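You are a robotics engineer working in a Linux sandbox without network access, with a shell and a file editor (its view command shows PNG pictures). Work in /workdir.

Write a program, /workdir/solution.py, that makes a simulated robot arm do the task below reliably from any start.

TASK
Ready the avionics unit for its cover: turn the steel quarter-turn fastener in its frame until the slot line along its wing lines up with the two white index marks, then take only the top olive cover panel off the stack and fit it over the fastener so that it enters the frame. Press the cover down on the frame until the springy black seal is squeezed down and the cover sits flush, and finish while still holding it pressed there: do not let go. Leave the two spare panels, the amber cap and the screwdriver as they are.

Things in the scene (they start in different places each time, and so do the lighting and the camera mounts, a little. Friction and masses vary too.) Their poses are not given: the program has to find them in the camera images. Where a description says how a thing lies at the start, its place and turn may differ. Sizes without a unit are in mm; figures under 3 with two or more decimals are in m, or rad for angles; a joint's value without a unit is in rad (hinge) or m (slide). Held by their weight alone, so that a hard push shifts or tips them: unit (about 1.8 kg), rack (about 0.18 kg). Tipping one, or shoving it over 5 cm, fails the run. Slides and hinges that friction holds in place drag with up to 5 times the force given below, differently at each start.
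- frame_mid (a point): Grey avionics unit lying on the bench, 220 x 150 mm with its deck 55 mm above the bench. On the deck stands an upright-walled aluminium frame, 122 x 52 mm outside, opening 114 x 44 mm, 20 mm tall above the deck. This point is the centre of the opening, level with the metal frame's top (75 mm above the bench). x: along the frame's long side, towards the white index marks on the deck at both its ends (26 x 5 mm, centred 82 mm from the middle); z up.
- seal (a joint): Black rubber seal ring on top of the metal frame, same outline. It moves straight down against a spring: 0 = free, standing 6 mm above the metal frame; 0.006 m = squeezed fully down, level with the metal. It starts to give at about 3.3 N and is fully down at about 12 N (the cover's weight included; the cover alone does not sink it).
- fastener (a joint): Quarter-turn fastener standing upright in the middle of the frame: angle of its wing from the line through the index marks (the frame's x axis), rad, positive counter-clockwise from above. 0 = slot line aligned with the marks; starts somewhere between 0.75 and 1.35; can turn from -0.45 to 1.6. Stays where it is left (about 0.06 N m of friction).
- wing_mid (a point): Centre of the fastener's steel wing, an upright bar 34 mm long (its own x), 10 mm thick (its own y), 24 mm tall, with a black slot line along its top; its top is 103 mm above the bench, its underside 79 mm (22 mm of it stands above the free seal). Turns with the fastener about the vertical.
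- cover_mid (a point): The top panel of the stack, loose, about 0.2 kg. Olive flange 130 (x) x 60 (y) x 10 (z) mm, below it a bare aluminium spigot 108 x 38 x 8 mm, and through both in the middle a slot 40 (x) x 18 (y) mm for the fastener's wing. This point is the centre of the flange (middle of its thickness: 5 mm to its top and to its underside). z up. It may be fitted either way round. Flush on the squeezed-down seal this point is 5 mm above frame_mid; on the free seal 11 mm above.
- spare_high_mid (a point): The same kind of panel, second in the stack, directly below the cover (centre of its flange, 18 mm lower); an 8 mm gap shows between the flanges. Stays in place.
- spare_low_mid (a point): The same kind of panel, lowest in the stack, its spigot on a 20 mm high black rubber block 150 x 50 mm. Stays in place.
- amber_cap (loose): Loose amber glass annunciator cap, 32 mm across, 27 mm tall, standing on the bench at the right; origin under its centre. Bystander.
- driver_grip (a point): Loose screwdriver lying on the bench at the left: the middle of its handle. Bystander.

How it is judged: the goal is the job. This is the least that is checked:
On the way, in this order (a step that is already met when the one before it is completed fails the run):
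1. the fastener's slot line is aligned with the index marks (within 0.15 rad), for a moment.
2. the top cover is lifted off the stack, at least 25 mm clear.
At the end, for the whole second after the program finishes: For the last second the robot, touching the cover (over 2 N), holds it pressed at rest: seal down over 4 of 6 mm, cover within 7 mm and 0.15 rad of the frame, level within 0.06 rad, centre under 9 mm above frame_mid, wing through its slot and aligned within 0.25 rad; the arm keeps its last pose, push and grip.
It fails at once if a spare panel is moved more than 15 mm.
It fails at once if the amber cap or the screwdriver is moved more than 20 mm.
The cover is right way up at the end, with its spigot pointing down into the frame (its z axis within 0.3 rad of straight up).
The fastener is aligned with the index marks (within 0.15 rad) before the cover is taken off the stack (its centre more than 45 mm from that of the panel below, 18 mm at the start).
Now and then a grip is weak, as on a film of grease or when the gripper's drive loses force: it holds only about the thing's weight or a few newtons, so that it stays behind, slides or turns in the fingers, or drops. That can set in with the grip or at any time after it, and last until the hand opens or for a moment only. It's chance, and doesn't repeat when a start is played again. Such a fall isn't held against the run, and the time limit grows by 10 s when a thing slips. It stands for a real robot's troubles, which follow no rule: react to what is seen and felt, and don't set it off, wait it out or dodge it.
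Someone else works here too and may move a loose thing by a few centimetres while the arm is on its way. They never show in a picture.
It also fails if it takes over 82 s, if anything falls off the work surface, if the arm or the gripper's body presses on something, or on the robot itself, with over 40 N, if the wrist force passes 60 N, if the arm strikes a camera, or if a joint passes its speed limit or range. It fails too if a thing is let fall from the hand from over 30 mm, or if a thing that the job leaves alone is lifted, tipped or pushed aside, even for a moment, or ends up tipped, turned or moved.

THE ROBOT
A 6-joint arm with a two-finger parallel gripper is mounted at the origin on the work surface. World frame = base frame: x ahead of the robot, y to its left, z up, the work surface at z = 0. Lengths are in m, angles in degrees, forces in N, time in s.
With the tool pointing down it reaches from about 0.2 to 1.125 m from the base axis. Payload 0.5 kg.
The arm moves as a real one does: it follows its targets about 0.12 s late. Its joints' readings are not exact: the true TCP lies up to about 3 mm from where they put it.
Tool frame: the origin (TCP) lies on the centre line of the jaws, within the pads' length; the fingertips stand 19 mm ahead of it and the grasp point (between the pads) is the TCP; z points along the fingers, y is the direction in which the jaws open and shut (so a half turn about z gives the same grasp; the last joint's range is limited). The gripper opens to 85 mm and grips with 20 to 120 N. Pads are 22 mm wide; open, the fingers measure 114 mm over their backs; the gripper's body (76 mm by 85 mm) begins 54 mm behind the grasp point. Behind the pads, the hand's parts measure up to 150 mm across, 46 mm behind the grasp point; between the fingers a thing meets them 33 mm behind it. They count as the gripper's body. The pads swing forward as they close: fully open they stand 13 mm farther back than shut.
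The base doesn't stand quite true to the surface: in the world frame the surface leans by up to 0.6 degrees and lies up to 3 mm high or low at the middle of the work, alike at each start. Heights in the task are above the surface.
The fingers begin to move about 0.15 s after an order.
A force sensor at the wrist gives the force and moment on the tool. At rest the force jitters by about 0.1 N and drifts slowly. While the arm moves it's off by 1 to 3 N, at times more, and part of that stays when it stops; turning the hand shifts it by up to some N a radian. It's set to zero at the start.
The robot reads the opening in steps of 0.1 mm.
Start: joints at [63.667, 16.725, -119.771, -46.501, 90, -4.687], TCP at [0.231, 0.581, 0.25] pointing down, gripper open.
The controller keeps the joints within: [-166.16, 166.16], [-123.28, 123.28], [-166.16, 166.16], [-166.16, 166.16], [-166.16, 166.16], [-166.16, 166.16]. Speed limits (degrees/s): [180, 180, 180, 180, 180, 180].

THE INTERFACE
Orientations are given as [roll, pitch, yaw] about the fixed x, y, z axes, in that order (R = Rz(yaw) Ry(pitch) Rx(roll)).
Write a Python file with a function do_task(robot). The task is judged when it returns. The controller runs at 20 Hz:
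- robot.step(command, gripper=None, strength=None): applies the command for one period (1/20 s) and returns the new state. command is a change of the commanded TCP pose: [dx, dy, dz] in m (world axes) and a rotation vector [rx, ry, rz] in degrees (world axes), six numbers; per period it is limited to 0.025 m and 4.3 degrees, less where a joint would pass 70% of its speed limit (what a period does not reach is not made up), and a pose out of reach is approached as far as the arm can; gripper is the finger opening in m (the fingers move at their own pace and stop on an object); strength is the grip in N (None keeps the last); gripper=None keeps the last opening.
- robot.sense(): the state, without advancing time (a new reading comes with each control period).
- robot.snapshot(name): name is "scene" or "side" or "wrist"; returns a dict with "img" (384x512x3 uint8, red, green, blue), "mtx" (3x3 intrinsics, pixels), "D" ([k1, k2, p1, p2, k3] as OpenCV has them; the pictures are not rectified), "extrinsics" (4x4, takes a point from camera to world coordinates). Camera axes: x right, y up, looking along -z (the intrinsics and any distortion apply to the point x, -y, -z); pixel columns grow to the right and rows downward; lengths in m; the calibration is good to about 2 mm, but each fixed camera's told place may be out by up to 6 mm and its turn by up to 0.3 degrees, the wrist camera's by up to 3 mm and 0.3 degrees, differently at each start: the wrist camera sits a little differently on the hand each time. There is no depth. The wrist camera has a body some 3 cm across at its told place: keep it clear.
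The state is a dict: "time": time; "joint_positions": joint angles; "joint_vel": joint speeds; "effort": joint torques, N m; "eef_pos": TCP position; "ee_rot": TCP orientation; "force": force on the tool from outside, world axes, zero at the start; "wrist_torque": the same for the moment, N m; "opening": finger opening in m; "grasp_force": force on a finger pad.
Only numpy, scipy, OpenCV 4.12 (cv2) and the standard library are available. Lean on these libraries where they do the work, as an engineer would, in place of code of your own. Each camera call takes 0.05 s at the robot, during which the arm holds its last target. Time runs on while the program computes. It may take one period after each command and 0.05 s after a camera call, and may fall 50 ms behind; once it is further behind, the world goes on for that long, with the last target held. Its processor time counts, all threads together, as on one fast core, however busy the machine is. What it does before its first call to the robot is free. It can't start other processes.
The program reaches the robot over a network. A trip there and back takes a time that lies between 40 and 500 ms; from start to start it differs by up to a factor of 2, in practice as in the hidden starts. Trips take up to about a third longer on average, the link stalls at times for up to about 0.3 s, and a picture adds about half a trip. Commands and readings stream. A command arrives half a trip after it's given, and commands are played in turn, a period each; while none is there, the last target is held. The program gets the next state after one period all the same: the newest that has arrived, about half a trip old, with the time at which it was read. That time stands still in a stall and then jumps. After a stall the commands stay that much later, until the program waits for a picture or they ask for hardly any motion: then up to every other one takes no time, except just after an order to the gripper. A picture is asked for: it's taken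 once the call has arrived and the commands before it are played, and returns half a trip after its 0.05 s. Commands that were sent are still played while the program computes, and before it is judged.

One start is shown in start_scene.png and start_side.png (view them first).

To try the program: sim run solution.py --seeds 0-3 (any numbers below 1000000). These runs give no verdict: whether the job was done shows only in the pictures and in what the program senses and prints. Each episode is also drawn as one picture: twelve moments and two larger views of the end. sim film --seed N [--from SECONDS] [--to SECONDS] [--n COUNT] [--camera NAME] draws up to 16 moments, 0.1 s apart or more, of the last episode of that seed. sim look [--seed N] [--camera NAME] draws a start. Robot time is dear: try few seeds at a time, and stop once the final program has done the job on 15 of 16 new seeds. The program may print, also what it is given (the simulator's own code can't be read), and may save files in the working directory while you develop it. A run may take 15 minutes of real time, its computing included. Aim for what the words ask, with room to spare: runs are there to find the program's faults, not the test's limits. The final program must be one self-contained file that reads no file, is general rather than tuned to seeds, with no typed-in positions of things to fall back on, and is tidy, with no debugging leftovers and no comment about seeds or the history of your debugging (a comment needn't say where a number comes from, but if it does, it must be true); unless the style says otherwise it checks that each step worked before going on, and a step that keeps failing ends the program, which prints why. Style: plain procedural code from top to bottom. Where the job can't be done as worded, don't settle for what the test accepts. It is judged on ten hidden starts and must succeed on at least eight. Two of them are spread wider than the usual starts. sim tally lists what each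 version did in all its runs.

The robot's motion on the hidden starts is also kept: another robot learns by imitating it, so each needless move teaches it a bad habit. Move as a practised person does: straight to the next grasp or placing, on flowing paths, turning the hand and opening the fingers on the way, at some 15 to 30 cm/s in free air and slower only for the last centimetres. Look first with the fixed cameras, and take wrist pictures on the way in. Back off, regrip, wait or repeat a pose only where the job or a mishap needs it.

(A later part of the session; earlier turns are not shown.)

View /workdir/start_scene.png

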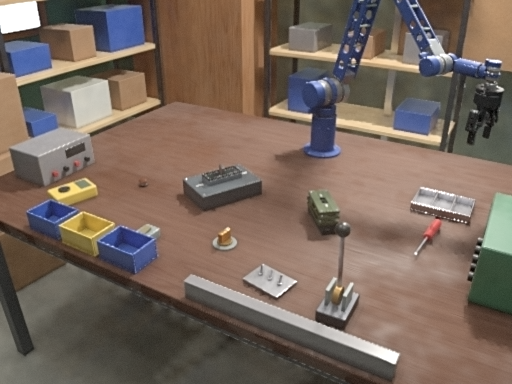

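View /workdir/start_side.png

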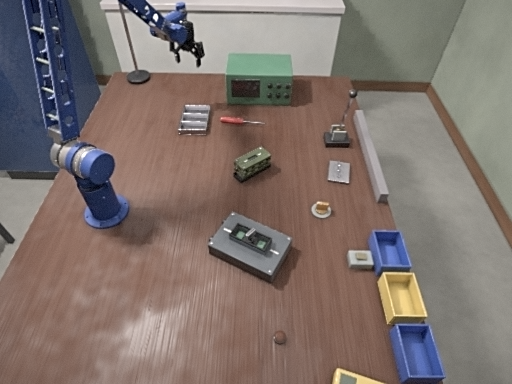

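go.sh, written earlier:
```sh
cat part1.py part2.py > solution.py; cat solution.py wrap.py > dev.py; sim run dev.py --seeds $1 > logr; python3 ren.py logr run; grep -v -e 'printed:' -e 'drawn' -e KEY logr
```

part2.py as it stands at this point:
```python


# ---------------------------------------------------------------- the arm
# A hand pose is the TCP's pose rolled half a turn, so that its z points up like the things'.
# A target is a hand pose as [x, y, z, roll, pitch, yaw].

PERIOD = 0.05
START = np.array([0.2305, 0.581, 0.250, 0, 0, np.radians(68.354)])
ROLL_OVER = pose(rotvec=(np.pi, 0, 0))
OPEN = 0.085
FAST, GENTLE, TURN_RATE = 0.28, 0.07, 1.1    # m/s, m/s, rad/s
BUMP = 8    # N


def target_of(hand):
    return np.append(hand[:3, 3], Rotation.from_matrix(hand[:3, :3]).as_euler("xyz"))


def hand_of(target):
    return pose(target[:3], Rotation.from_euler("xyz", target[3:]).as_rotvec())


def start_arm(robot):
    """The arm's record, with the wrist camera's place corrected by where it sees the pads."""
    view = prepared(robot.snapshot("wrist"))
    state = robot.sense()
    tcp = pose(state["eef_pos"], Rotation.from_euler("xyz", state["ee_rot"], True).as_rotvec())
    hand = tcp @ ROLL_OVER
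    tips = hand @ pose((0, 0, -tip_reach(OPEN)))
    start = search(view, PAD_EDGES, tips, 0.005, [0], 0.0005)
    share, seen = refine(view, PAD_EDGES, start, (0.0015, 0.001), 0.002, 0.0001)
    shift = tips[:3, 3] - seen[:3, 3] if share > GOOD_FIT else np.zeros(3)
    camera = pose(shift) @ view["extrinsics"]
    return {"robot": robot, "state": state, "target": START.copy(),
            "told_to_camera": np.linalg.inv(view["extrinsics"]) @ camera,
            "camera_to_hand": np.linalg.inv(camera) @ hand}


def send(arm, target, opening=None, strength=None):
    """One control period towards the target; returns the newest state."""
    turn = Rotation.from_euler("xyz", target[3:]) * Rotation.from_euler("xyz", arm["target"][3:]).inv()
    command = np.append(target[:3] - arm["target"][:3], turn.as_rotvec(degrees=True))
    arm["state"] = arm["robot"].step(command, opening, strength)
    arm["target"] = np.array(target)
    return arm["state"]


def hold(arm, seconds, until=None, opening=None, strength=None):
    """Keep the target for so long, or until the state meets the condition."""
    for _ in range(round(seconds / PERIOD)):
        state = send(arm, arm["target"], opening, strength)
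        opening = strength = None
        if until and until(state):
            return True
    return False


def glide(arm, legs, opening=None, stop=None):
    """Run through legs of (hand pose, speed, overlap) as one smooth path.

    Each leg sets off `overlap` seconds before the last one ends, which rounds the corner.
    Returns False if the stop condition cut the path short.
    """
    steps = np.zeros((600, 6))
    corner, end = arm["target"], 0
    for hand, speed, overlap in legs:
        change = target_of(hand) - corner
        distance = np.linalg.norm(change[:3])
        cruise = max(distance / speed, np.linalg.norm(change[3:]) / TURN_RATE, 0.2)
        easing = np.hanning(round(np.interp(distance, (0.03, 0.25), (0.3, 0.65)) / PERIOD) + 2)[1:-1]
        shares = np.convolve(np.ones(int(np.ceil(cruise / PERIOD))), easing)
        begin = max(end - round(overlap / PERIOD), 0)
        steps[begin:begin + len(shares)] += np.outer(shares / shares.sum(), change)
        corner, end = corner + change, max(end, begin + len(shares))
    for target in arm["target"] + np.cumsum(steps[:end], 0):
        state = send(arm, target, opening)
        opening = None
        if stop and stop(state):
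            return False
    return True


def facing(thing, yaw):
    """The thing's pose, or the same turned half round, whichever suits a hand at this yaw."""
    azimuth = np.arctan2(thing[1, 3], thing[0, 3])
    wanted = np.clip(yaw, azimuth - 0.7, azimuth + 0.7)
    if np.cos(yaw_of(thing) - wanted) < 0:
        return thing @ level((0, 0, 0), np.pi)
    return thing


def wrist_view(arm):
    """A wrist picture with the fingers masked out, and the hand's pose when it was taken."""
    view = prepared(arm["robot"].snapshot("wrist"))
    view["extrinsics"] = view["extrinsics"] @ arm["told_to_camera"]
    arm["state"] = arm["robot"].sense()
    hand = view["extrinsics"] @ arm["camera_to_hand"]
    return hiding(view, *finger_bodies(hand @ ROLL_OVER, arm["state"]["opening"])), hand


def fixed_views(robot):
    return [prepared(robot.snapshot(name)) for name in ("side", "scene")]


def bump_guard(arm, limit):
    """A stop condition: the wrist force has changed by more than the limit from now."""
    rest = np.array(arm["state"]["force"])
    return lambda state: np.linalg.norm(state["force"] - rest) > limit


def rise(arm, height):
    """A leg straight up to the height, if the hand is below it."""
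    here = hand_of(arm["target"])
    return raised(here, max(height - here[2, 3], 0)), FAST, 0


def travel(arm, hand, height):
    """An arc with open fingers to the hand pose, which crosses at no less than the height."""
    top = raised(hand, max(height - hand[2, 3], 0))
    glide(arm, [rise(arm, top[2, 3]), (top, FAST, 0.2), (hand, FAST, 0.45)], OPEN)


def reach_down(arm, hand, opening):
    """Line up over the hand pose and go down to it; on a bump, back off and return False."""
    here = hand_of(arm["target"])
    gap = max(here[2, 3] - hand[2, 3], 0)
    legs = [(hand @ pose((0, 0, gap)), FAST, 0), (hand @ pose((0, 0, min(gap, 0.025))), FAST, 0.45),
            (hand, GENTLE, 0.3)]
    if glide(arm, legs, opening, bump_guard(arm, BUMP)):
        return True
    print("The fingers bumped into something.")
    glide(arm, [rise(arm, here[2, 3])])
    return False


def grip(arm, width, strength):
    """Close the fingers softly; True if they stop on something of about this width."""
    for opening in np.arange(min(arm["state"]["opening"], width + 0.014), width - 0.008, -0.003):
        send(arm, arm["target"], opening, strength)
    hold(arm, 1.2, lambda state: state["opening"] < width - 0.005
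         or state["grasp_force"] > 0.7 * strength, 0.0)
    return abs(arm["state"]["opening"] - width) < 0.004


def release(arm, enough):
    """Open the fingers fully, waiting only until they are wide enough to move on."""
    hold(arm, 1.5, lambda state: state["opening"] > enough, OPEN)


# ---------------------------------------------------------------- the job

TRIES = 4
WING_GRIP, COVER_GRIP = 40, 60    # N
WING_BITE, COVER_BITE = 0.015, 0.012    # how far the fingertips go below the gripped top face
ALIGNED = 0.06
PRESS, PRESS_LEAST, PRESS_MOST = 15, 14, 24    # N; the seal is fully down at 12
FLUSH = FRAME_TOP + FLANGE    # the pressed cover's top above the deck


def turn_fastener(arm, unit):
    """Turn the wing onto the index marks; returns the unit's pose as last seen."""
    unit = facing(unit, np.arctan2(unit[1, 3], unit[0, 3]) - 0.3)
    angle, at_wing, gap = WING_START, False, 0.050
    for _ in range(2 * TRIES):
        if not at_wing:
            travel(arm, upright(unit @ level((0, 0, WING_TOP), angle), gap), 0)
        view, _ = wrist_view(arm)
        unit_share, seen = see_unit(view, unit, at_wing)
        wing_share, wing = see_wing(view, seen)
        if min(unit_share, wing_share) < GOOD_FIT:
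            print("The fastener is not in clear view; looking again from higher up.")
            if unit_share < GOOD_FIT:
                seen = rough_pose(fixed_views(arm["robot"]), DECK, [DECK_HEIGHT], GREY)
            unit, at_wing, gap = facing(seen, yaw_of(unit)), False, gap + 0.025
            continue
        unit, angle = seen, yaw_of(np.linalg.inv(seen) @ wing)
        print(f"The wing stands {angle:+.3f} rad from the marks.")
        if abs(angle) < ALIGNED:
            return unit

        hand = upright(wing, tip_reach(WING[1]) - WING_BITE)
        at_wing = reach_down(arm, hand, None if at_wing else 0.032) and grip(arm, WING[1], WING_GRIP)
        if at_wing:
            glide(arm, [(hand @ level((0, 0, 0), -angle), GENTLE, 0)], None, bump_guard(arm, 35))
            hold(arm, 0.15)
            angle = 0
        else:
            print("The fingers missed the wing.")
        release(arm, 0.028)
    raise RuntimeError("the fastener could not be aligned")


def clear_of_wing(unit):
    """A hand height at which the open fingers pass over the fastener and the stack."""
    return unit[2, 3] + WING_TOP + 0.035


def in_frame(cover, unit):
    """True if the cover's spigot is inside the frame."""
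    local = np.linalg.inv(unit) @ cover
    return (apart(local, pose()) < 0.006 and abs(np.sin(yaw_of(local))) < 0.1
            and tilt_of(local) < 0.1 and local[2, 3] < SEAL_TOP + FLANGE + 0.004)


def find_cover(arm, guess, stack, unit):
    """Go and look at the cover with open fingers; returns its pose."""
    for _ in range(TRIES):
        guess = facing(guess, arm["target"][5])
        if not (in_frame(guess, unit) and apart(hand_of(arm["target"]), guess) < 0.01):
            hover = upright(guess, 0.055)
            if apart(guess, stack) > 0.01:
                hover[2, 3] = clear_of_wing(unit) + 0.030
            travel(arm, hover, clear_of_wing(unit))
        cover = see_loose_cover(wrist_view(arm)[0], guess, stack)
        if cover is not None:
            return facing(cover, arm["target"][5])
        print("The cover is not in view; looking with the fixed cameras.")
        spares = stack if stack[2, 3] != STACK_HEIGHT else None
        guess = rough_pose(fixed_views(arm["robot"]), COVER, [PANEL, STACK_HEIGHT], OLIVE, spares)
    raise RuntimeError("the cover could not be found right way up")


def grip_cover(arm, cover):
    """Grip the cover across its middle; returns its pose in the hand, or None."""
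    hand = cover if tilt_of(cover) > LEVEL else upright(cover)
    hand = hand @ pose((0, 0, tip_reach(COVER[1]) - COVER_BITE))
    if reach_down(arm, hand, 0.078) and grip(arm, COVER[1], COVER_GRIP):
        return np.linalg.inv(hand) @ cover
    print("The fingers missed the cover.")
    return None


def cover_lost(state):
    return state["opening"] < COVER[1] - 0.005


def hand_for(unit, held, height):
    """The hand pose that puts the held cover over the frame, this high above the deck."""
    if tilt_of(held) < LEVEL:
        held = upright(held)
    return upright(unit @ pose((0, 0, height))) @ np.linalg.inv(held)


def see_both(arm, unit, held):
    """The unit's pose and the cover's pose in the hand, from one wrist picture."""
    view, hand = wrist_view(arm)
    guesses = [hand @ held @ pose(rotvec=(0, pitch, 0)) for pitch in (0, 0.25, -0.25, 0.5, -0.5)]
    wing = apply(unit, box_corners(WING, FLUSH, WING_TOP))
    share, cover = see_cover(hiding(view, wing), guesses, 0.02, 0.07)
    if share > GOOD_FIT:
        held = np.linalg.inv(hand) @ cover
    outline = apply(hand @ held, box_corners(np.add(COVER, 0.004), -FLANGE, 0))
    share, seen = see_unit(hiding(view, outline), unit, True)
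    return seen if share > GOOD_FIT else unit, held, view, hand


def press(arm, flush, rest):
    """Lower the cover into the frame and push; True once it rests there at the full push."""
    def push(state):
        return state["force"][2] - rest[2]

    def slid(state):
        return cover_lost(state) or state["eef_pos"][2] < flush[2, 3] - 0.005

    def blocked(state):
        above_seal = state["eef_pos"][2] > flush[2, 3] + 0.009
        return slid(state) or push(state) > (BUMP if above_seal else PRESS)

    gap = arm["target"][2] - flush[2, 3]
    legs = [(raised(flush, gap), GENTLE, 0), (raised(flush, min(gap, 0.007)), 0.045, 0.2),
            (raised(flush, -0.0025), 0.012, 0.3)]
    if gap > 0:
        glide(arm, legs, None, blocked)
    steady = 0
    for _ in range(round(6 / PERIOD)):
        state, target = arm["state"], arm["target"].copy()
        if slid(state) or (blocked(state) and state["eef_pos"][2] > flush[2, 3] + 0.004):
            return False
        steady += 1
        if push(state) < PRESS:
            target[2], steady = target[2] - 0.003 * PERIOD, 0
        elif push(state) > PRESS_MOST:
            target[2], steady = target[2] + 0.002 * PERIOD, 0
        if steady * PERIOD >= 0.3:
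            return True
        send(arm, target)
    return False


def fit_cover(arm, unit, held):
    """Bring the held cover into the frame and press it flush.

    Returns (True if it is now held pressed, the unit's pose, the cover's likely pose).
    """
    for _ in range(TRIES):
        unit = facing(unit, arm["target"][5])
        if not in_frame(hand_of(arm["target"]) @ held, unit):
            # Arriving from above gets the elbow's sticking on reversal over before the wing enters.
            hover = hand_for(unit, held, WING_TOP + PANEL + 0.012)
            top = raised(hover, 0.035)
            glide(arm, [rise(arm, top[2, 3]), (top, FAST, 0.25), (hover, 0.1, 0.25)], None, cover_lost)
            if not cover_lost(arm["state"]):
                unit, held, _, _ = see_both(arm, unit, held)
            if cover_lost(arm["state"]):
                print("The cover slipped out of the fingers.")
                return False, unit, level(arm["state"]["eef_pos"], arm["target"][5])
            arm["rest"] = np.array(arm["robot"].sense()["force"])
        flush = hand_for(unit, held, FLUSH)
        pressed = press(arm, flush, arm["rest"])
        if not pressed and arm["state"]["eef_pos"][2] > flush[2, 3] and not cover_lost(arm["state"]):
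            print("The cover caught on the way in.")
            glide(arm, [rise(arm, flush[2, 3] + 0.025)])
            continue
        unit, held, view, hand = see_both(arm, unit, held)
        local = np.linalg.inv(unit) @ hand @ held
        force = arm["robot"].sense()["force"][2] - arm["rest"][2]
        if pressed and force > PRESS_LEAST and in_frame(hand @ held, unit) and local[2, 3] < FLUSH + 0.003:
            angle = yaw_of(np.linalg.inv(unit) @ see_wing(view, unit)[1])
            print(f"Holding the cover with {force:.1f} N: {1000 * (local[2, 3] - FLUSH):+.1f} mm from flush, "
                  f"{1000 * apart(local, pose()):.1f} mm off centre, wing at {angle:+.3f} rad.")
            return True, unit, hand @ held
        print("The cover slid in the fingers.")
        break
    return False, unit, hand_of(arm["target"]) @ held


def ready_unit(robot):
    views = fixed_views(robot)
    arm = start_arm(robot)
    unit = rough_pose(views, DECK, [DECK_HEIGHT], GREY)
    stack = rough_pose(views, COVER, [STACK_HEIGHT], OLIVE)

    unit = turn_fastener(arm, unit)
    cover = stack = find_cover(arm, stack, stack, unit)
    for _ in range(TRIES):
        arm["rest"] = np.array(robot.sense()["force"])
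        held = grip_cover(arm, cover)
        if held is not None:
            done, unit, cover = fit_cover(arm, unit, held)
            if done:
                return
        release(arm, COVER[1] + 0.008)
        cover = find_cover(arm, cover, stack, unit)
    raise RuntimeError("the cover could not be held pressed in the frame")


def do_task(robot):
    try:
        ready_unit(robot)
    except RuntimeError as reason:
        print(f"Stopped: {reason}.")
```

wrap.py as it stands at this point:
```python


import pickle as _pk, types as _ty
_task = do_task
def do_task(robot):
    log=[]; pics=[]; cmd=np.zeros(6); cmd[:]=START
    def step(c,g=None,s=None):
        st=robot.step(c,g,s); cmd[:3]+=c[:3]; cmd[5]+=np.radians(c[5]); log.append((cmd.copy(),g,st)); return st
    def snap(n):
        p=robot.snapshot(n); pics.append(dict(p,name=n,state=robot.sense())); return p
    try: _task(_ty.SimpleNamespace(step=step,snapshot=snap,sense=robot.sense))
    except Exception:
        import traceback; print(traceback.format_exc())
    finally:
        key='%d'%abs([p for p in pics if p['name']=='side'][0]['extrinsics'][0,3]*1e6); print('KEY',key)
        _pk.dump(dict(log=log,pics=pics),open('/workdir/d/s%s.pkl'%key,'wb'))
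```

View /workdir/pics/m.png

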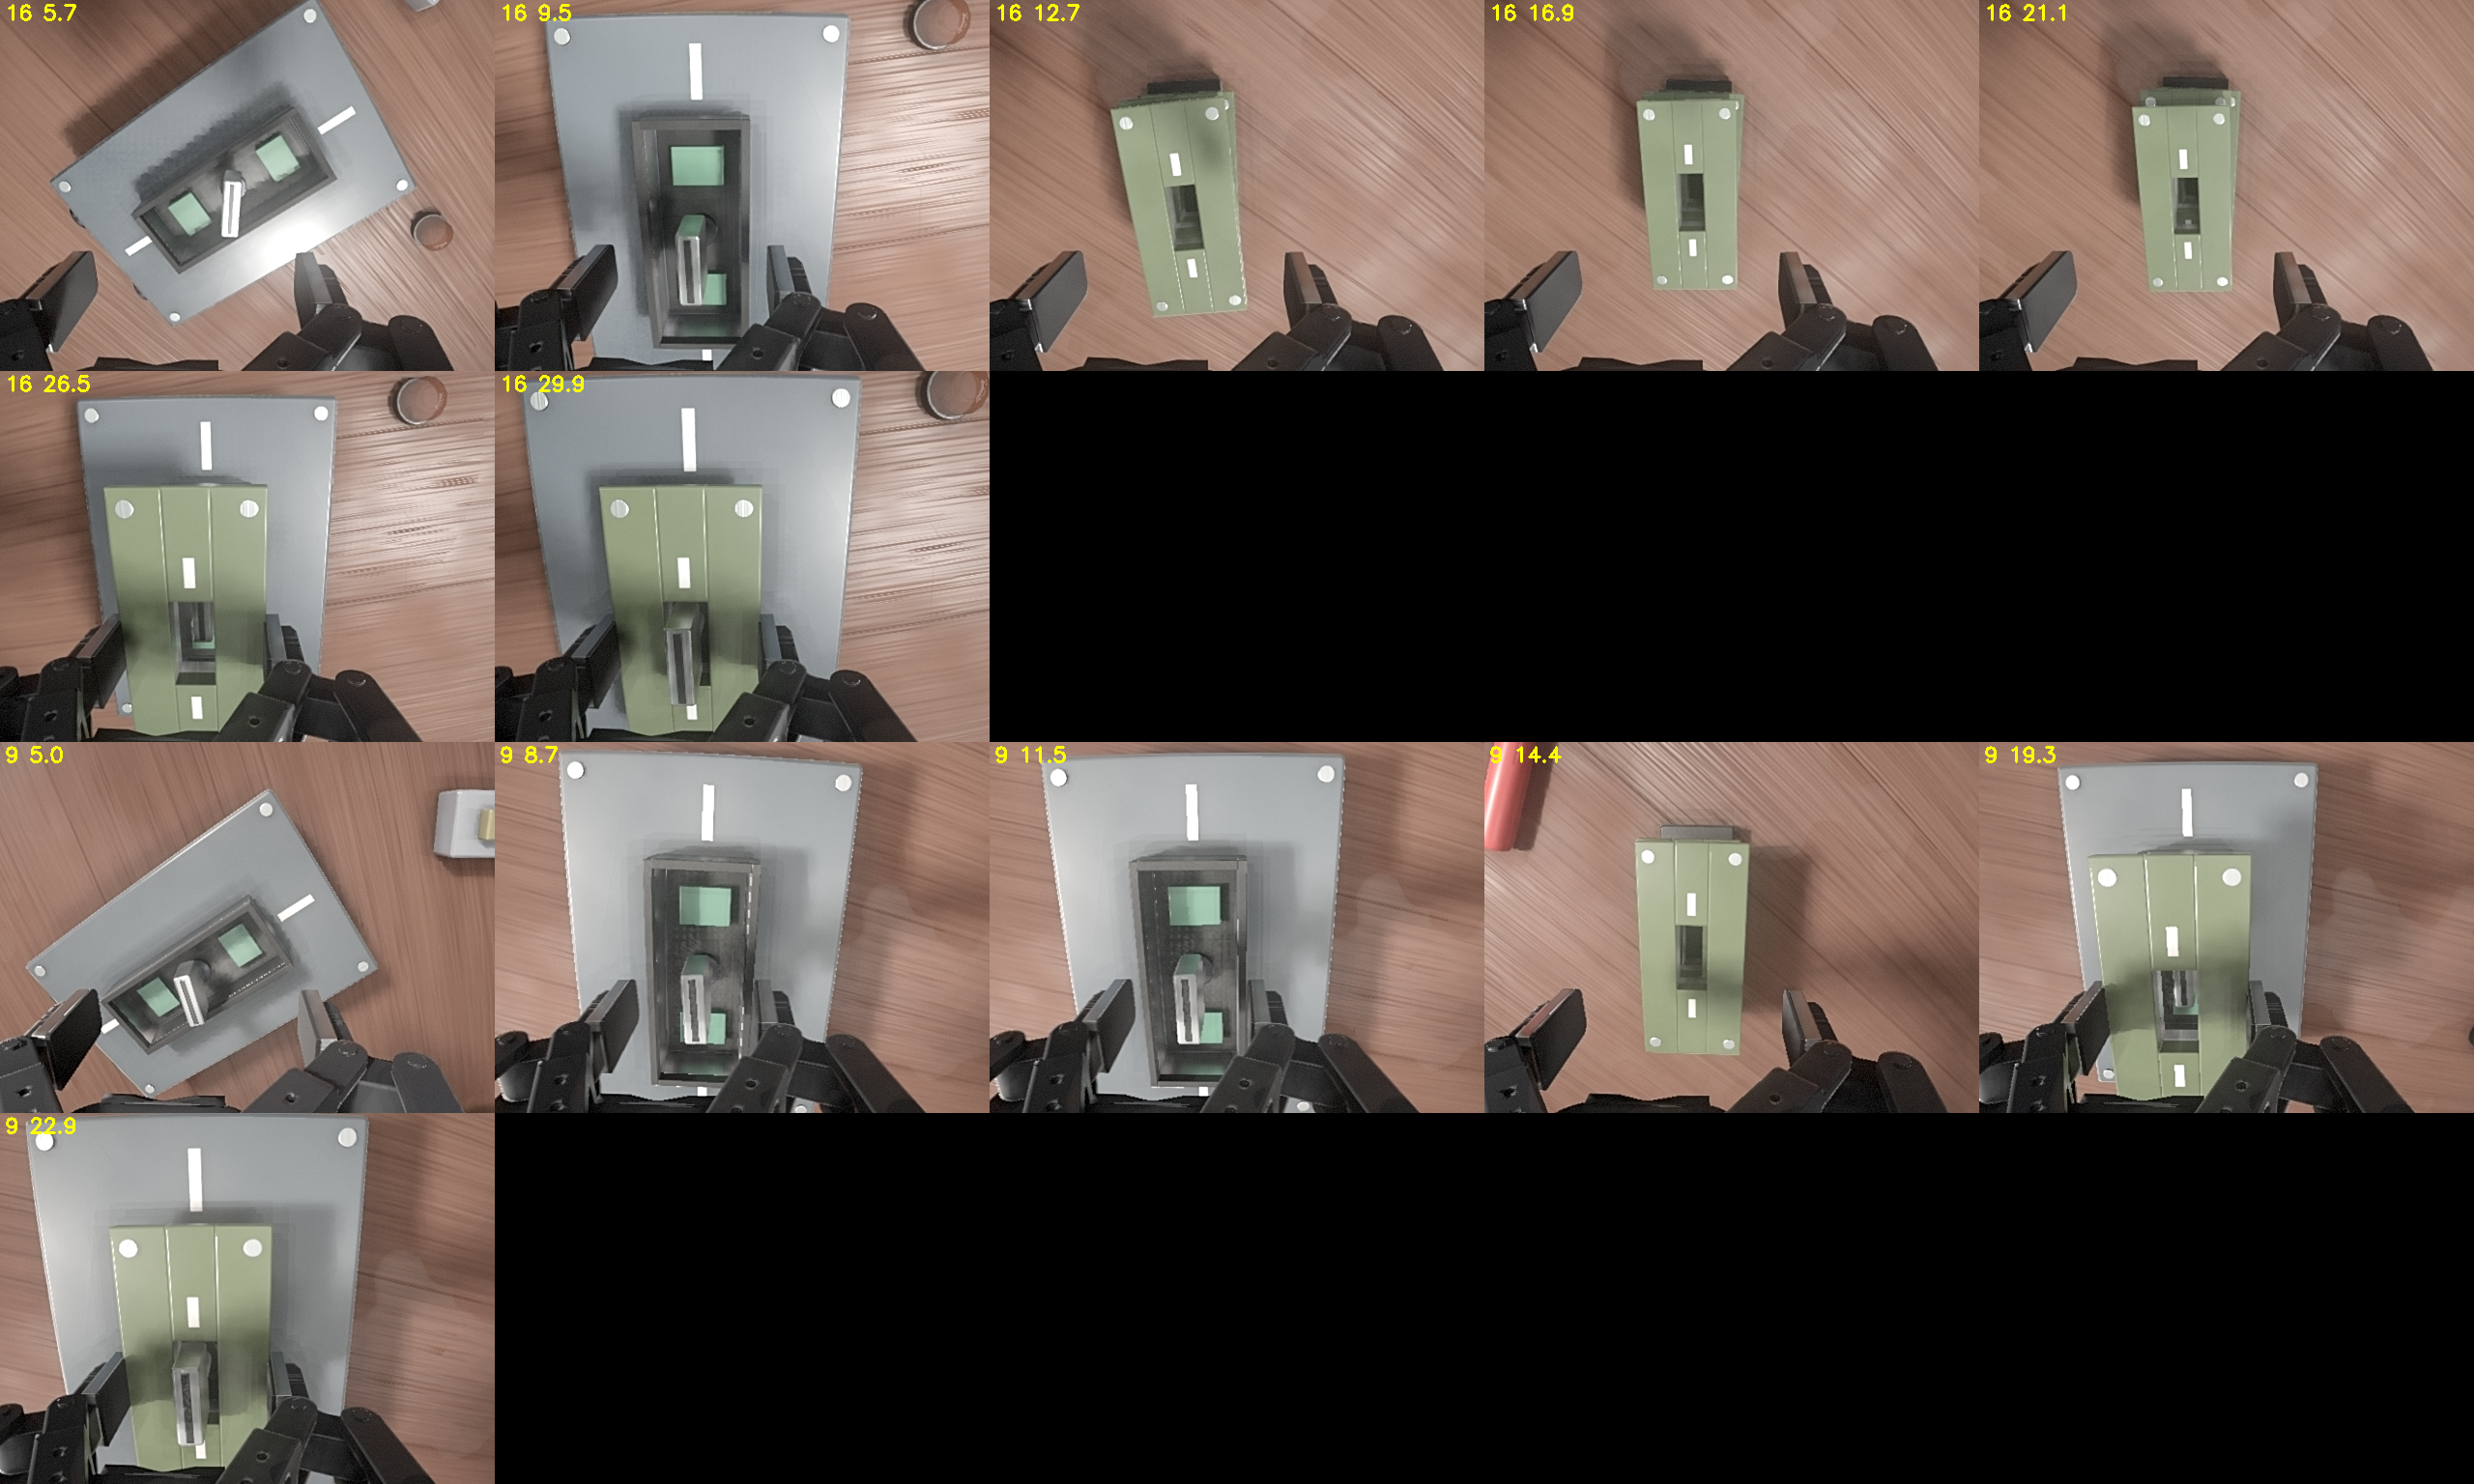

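```bash
cd /workdir; python3 - <<'E'
s=open('part2.py').read()
s=s.replace("None if at_wing else 0.032)","0.042 if at_wing else 0.032)")
s=s.replace("""            glide(arm, [(hand @ level((0, 0, 0), -angle), GENTLE, 0)], None, bump_guard(arm, 35))
""","""            # Bearing down a little keeps the unit from turning along with a stiff fastener.
            hand = raised(hand, -0.0015)
            legs = [(hand, GENTLE, 0), (hand @ level((0, 0, 0), -angle), GENTLE, 0.45)]
            glide(arm, legs, None, bump_guard(arm, 35))
""")
s=s.replace("TRIES = 4","TRIES = 6").replace("range(2 * TRIES)","range(TRIES + 1)")
s=s.replace("""def hand_for(""","""def free_fingers(arm):
    \"\"\"After a slip: if the cover still hangs askew in the fingers, lower it until it touches.\"\"\"
    if not hold(arm, 0.8, lambda state: state["opening"] < 0.007):
        here = hand_of(arm["target"])
        glide(arm, [(raised(here, 0.025 - here[2, 3]), 0.025, 0)], None, bump_guard(arm, 5))


def hand_for(""")
s=s.replace("""                return False, unit, level(arm["state"]["eef_pos"], arm["target"][5])
""","""                spot = level(arm["state"]["eef_pos"], arm["target"][5])
                free_fingers(arm)
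                return False, unit, spot
""")
s=s.replace("""        break
    return False, unit, hand_of(arm["target"]) @ held
""","""        return False, unit, hand @ held
    raise RuntimeError("the cover does not go into the frame")
""")
open('part2.py','w').write(s)
s=open('wrap.py').read()
s=s.replace("""    def step(c,g=None,s=None):
""","""    F=dict(n=0,on=False,done=False,k=0)
    def step(c,g=None,s=None):
        key='%d'%abs(pics[0]['extrinsics'][0,3]*1e6); mode,arg=FAULTS.get(key,(None,0)); st=robot.sense()
        held=0.055<st['opening']<0.061 and st['grasp_force']>40
        if held: F['n']+=1
        if not F['done']:
            if mode=='drop' and F['n']>arg: F.update(on=True,done=True); g=0.066; print('INJECT drop',st['time'],st['eef_pos'])
            elif mode=='press' and F['n']>40 and st['eef_pos'][2]<arg: F.update(on=True,done=True); g=0.0597; print('INJECT weak',st['time'])
            elif mode=='wing' and st['opening']<.011 and st['grasp_force']>30:
                F['k']+=1
                if F['k']>arg: F.update(done=True); g=0.022; print('INJECT wing',st['time'])
        elif F['on'] and mode=='drop':
            F['k']+=1
            if F['k']==3: g=0.0; F['on']=False
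""")
s=s.replace("_task = do_task","_task = do_task\nFAULTS={}")
open('wrap.py','w').write(s)
E
sed -i "s/^FAULTS=.*/FAULTS={'520092':('drop',25),'519676':('drop',45),'515974':('press',.095),'499640':('drop',14),'535325':('wing',10),'502707':('drop',48)}/" wrap.py; sh go.sh 0-5;  sh go.sh 9
```

```text
seed 0: ran (26.18 s, 0.84 s of it while the program computed)
  peaks (forces smoothed over 0.04 s; joint_speed as a share of its limit): {'wrist_N': 20.14, 'joint_speed': 0.33}
    The wing stands +0.821 rad from the marks.
    The wing stands +0.017 rad from the marks.
    INJECT drop 13.1 [ 0.45372562 -0.14454719  0.16767125]
    The cover slipped out of the fingers.
    Holding the cover with 19.3 N: -1.0 mm from flush, 0.7 mm off centre, wing at +0.022 rad.
seed 1: ran (62.42 s, 21.18 s of it while the program computed)
  peaks (forces smoothed over 0.04 s; joint_speed as a share of its limit): {'wrist_N': 36.44, 'joint_speed': 0.51}
    The wing stands +0.914 rad from the marks.
    The wing stands +0.018 rad from the marks.
    INJECT drop 15.6917 [ 0.52769669 -0.00819604  0.16783271]
    The cover slipped out of the fingers.
    The cover is not in view; looking with the fixed cameras.
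    The fingers missed the cover.
    The fingers missed the cover.
    The fingers missed the cover.
    The fingers missed the cover.
    The fingers missed the cover.
    Stopped: the cover could not be held pressed in the frame.
seed 2: ran (20.44 s, 0.65 s of it while the program computed)
  peaks (forces smoothed over 0.04 s; joint_speed as a share of its limit): {'wrist_N': 18.04, 'joint_speed': 0.33}; upsets: ['unit was moved 19 mm at 3.5 s']
    The wing stands +1.034 rad from the marks.
    The wing stands +0.016 rad from the marks.
    INJECT weak 16.6667
    Holding the cover with 18.4 N: -1.0 mm from flush, 0.3 mm off centre, wing at +0.014 rad.
seed 3: ran (59.08 s, 10.52 s of it while the program computed)
  peaks (forces smoothed over 0.04 s; joint_speed as a share of its limit): {'wrist_N': 26.2, 'joint_speed': 0.61}; upsets: ['unit was moved 25 mm at 3.8 s']
    The wing stands +1.334 rad from the marks.
    The wing stands +0.013 rad from the marks.
    INJECT drop 14.0417 [0.38003072 0.21774665 0.13135505]
    The cover slipped out of the fingers.
    The fingers missed the cover.
    The fingers missed the cover.
    The cover caught on the way in.
    The cover caught on the way in.
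    The cover caught on the way in.
    The cover caught on the way in.
    The cover caught on the way in.
    The cover caught on the way in.
    Stopped: the cover does not go into the frame.
seed 4: ran (22.51 s, 0.8 s of it while the program computed)
  peaks (forces smoothed over 0.04 s; joint_speed as a share of its limit): {'wrist_N': 20.29, 'joint_speed': 0.35}
    The wing stands +1.307 rad from the marks.
    INJECT wing 5.8583
    The wing stands +0.490 rad from the marks.
    The wing stands +0.011 rad from the marks.
    Holding the cover with 19.3 N: -1.2 mm from flush, 0.3 mm off centre, wing at +0.001 rad.
seed 5: ran (20.82 s, 0.83 s of it while the program computed)
  peaks (forces smoothed over 0.04 s; joint_speed as a share of its limit): {'wrist_N': 25.48, 'joint_speed': 0.32}
    The wing stands +0.909 rad from the marks.
    The wing stands +0.010 rad from the marks.
    INJECT drop 14.1583 [ 0.44188525 -0.09693038  0.16328211]
    The cover slid in the fingers.
    Holding the cover with 23.3 N: -0.6 mm from flush, 2.4 mm off centre, wing at +0.008 rad.
6 run
seed 9: ran (21.63 s, 0.65 s of it while the program computed)
  peaks (forces smoothed over 0.04 s; joint_speed as a share of its limit): {'wrist_N': 16.43, 'joint_speed': 0.32}; upsets: ['unit was moved 22 mm at 4.3 s']
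    The wing stands +1.217 rad from the marks.
    The wing stands +0.038 rad from the marks.
    Holding the cover with 17.2 N: -0.5 mm from flush, 0.9 mm off centre, wing at +0.036 rad.
1 run
```

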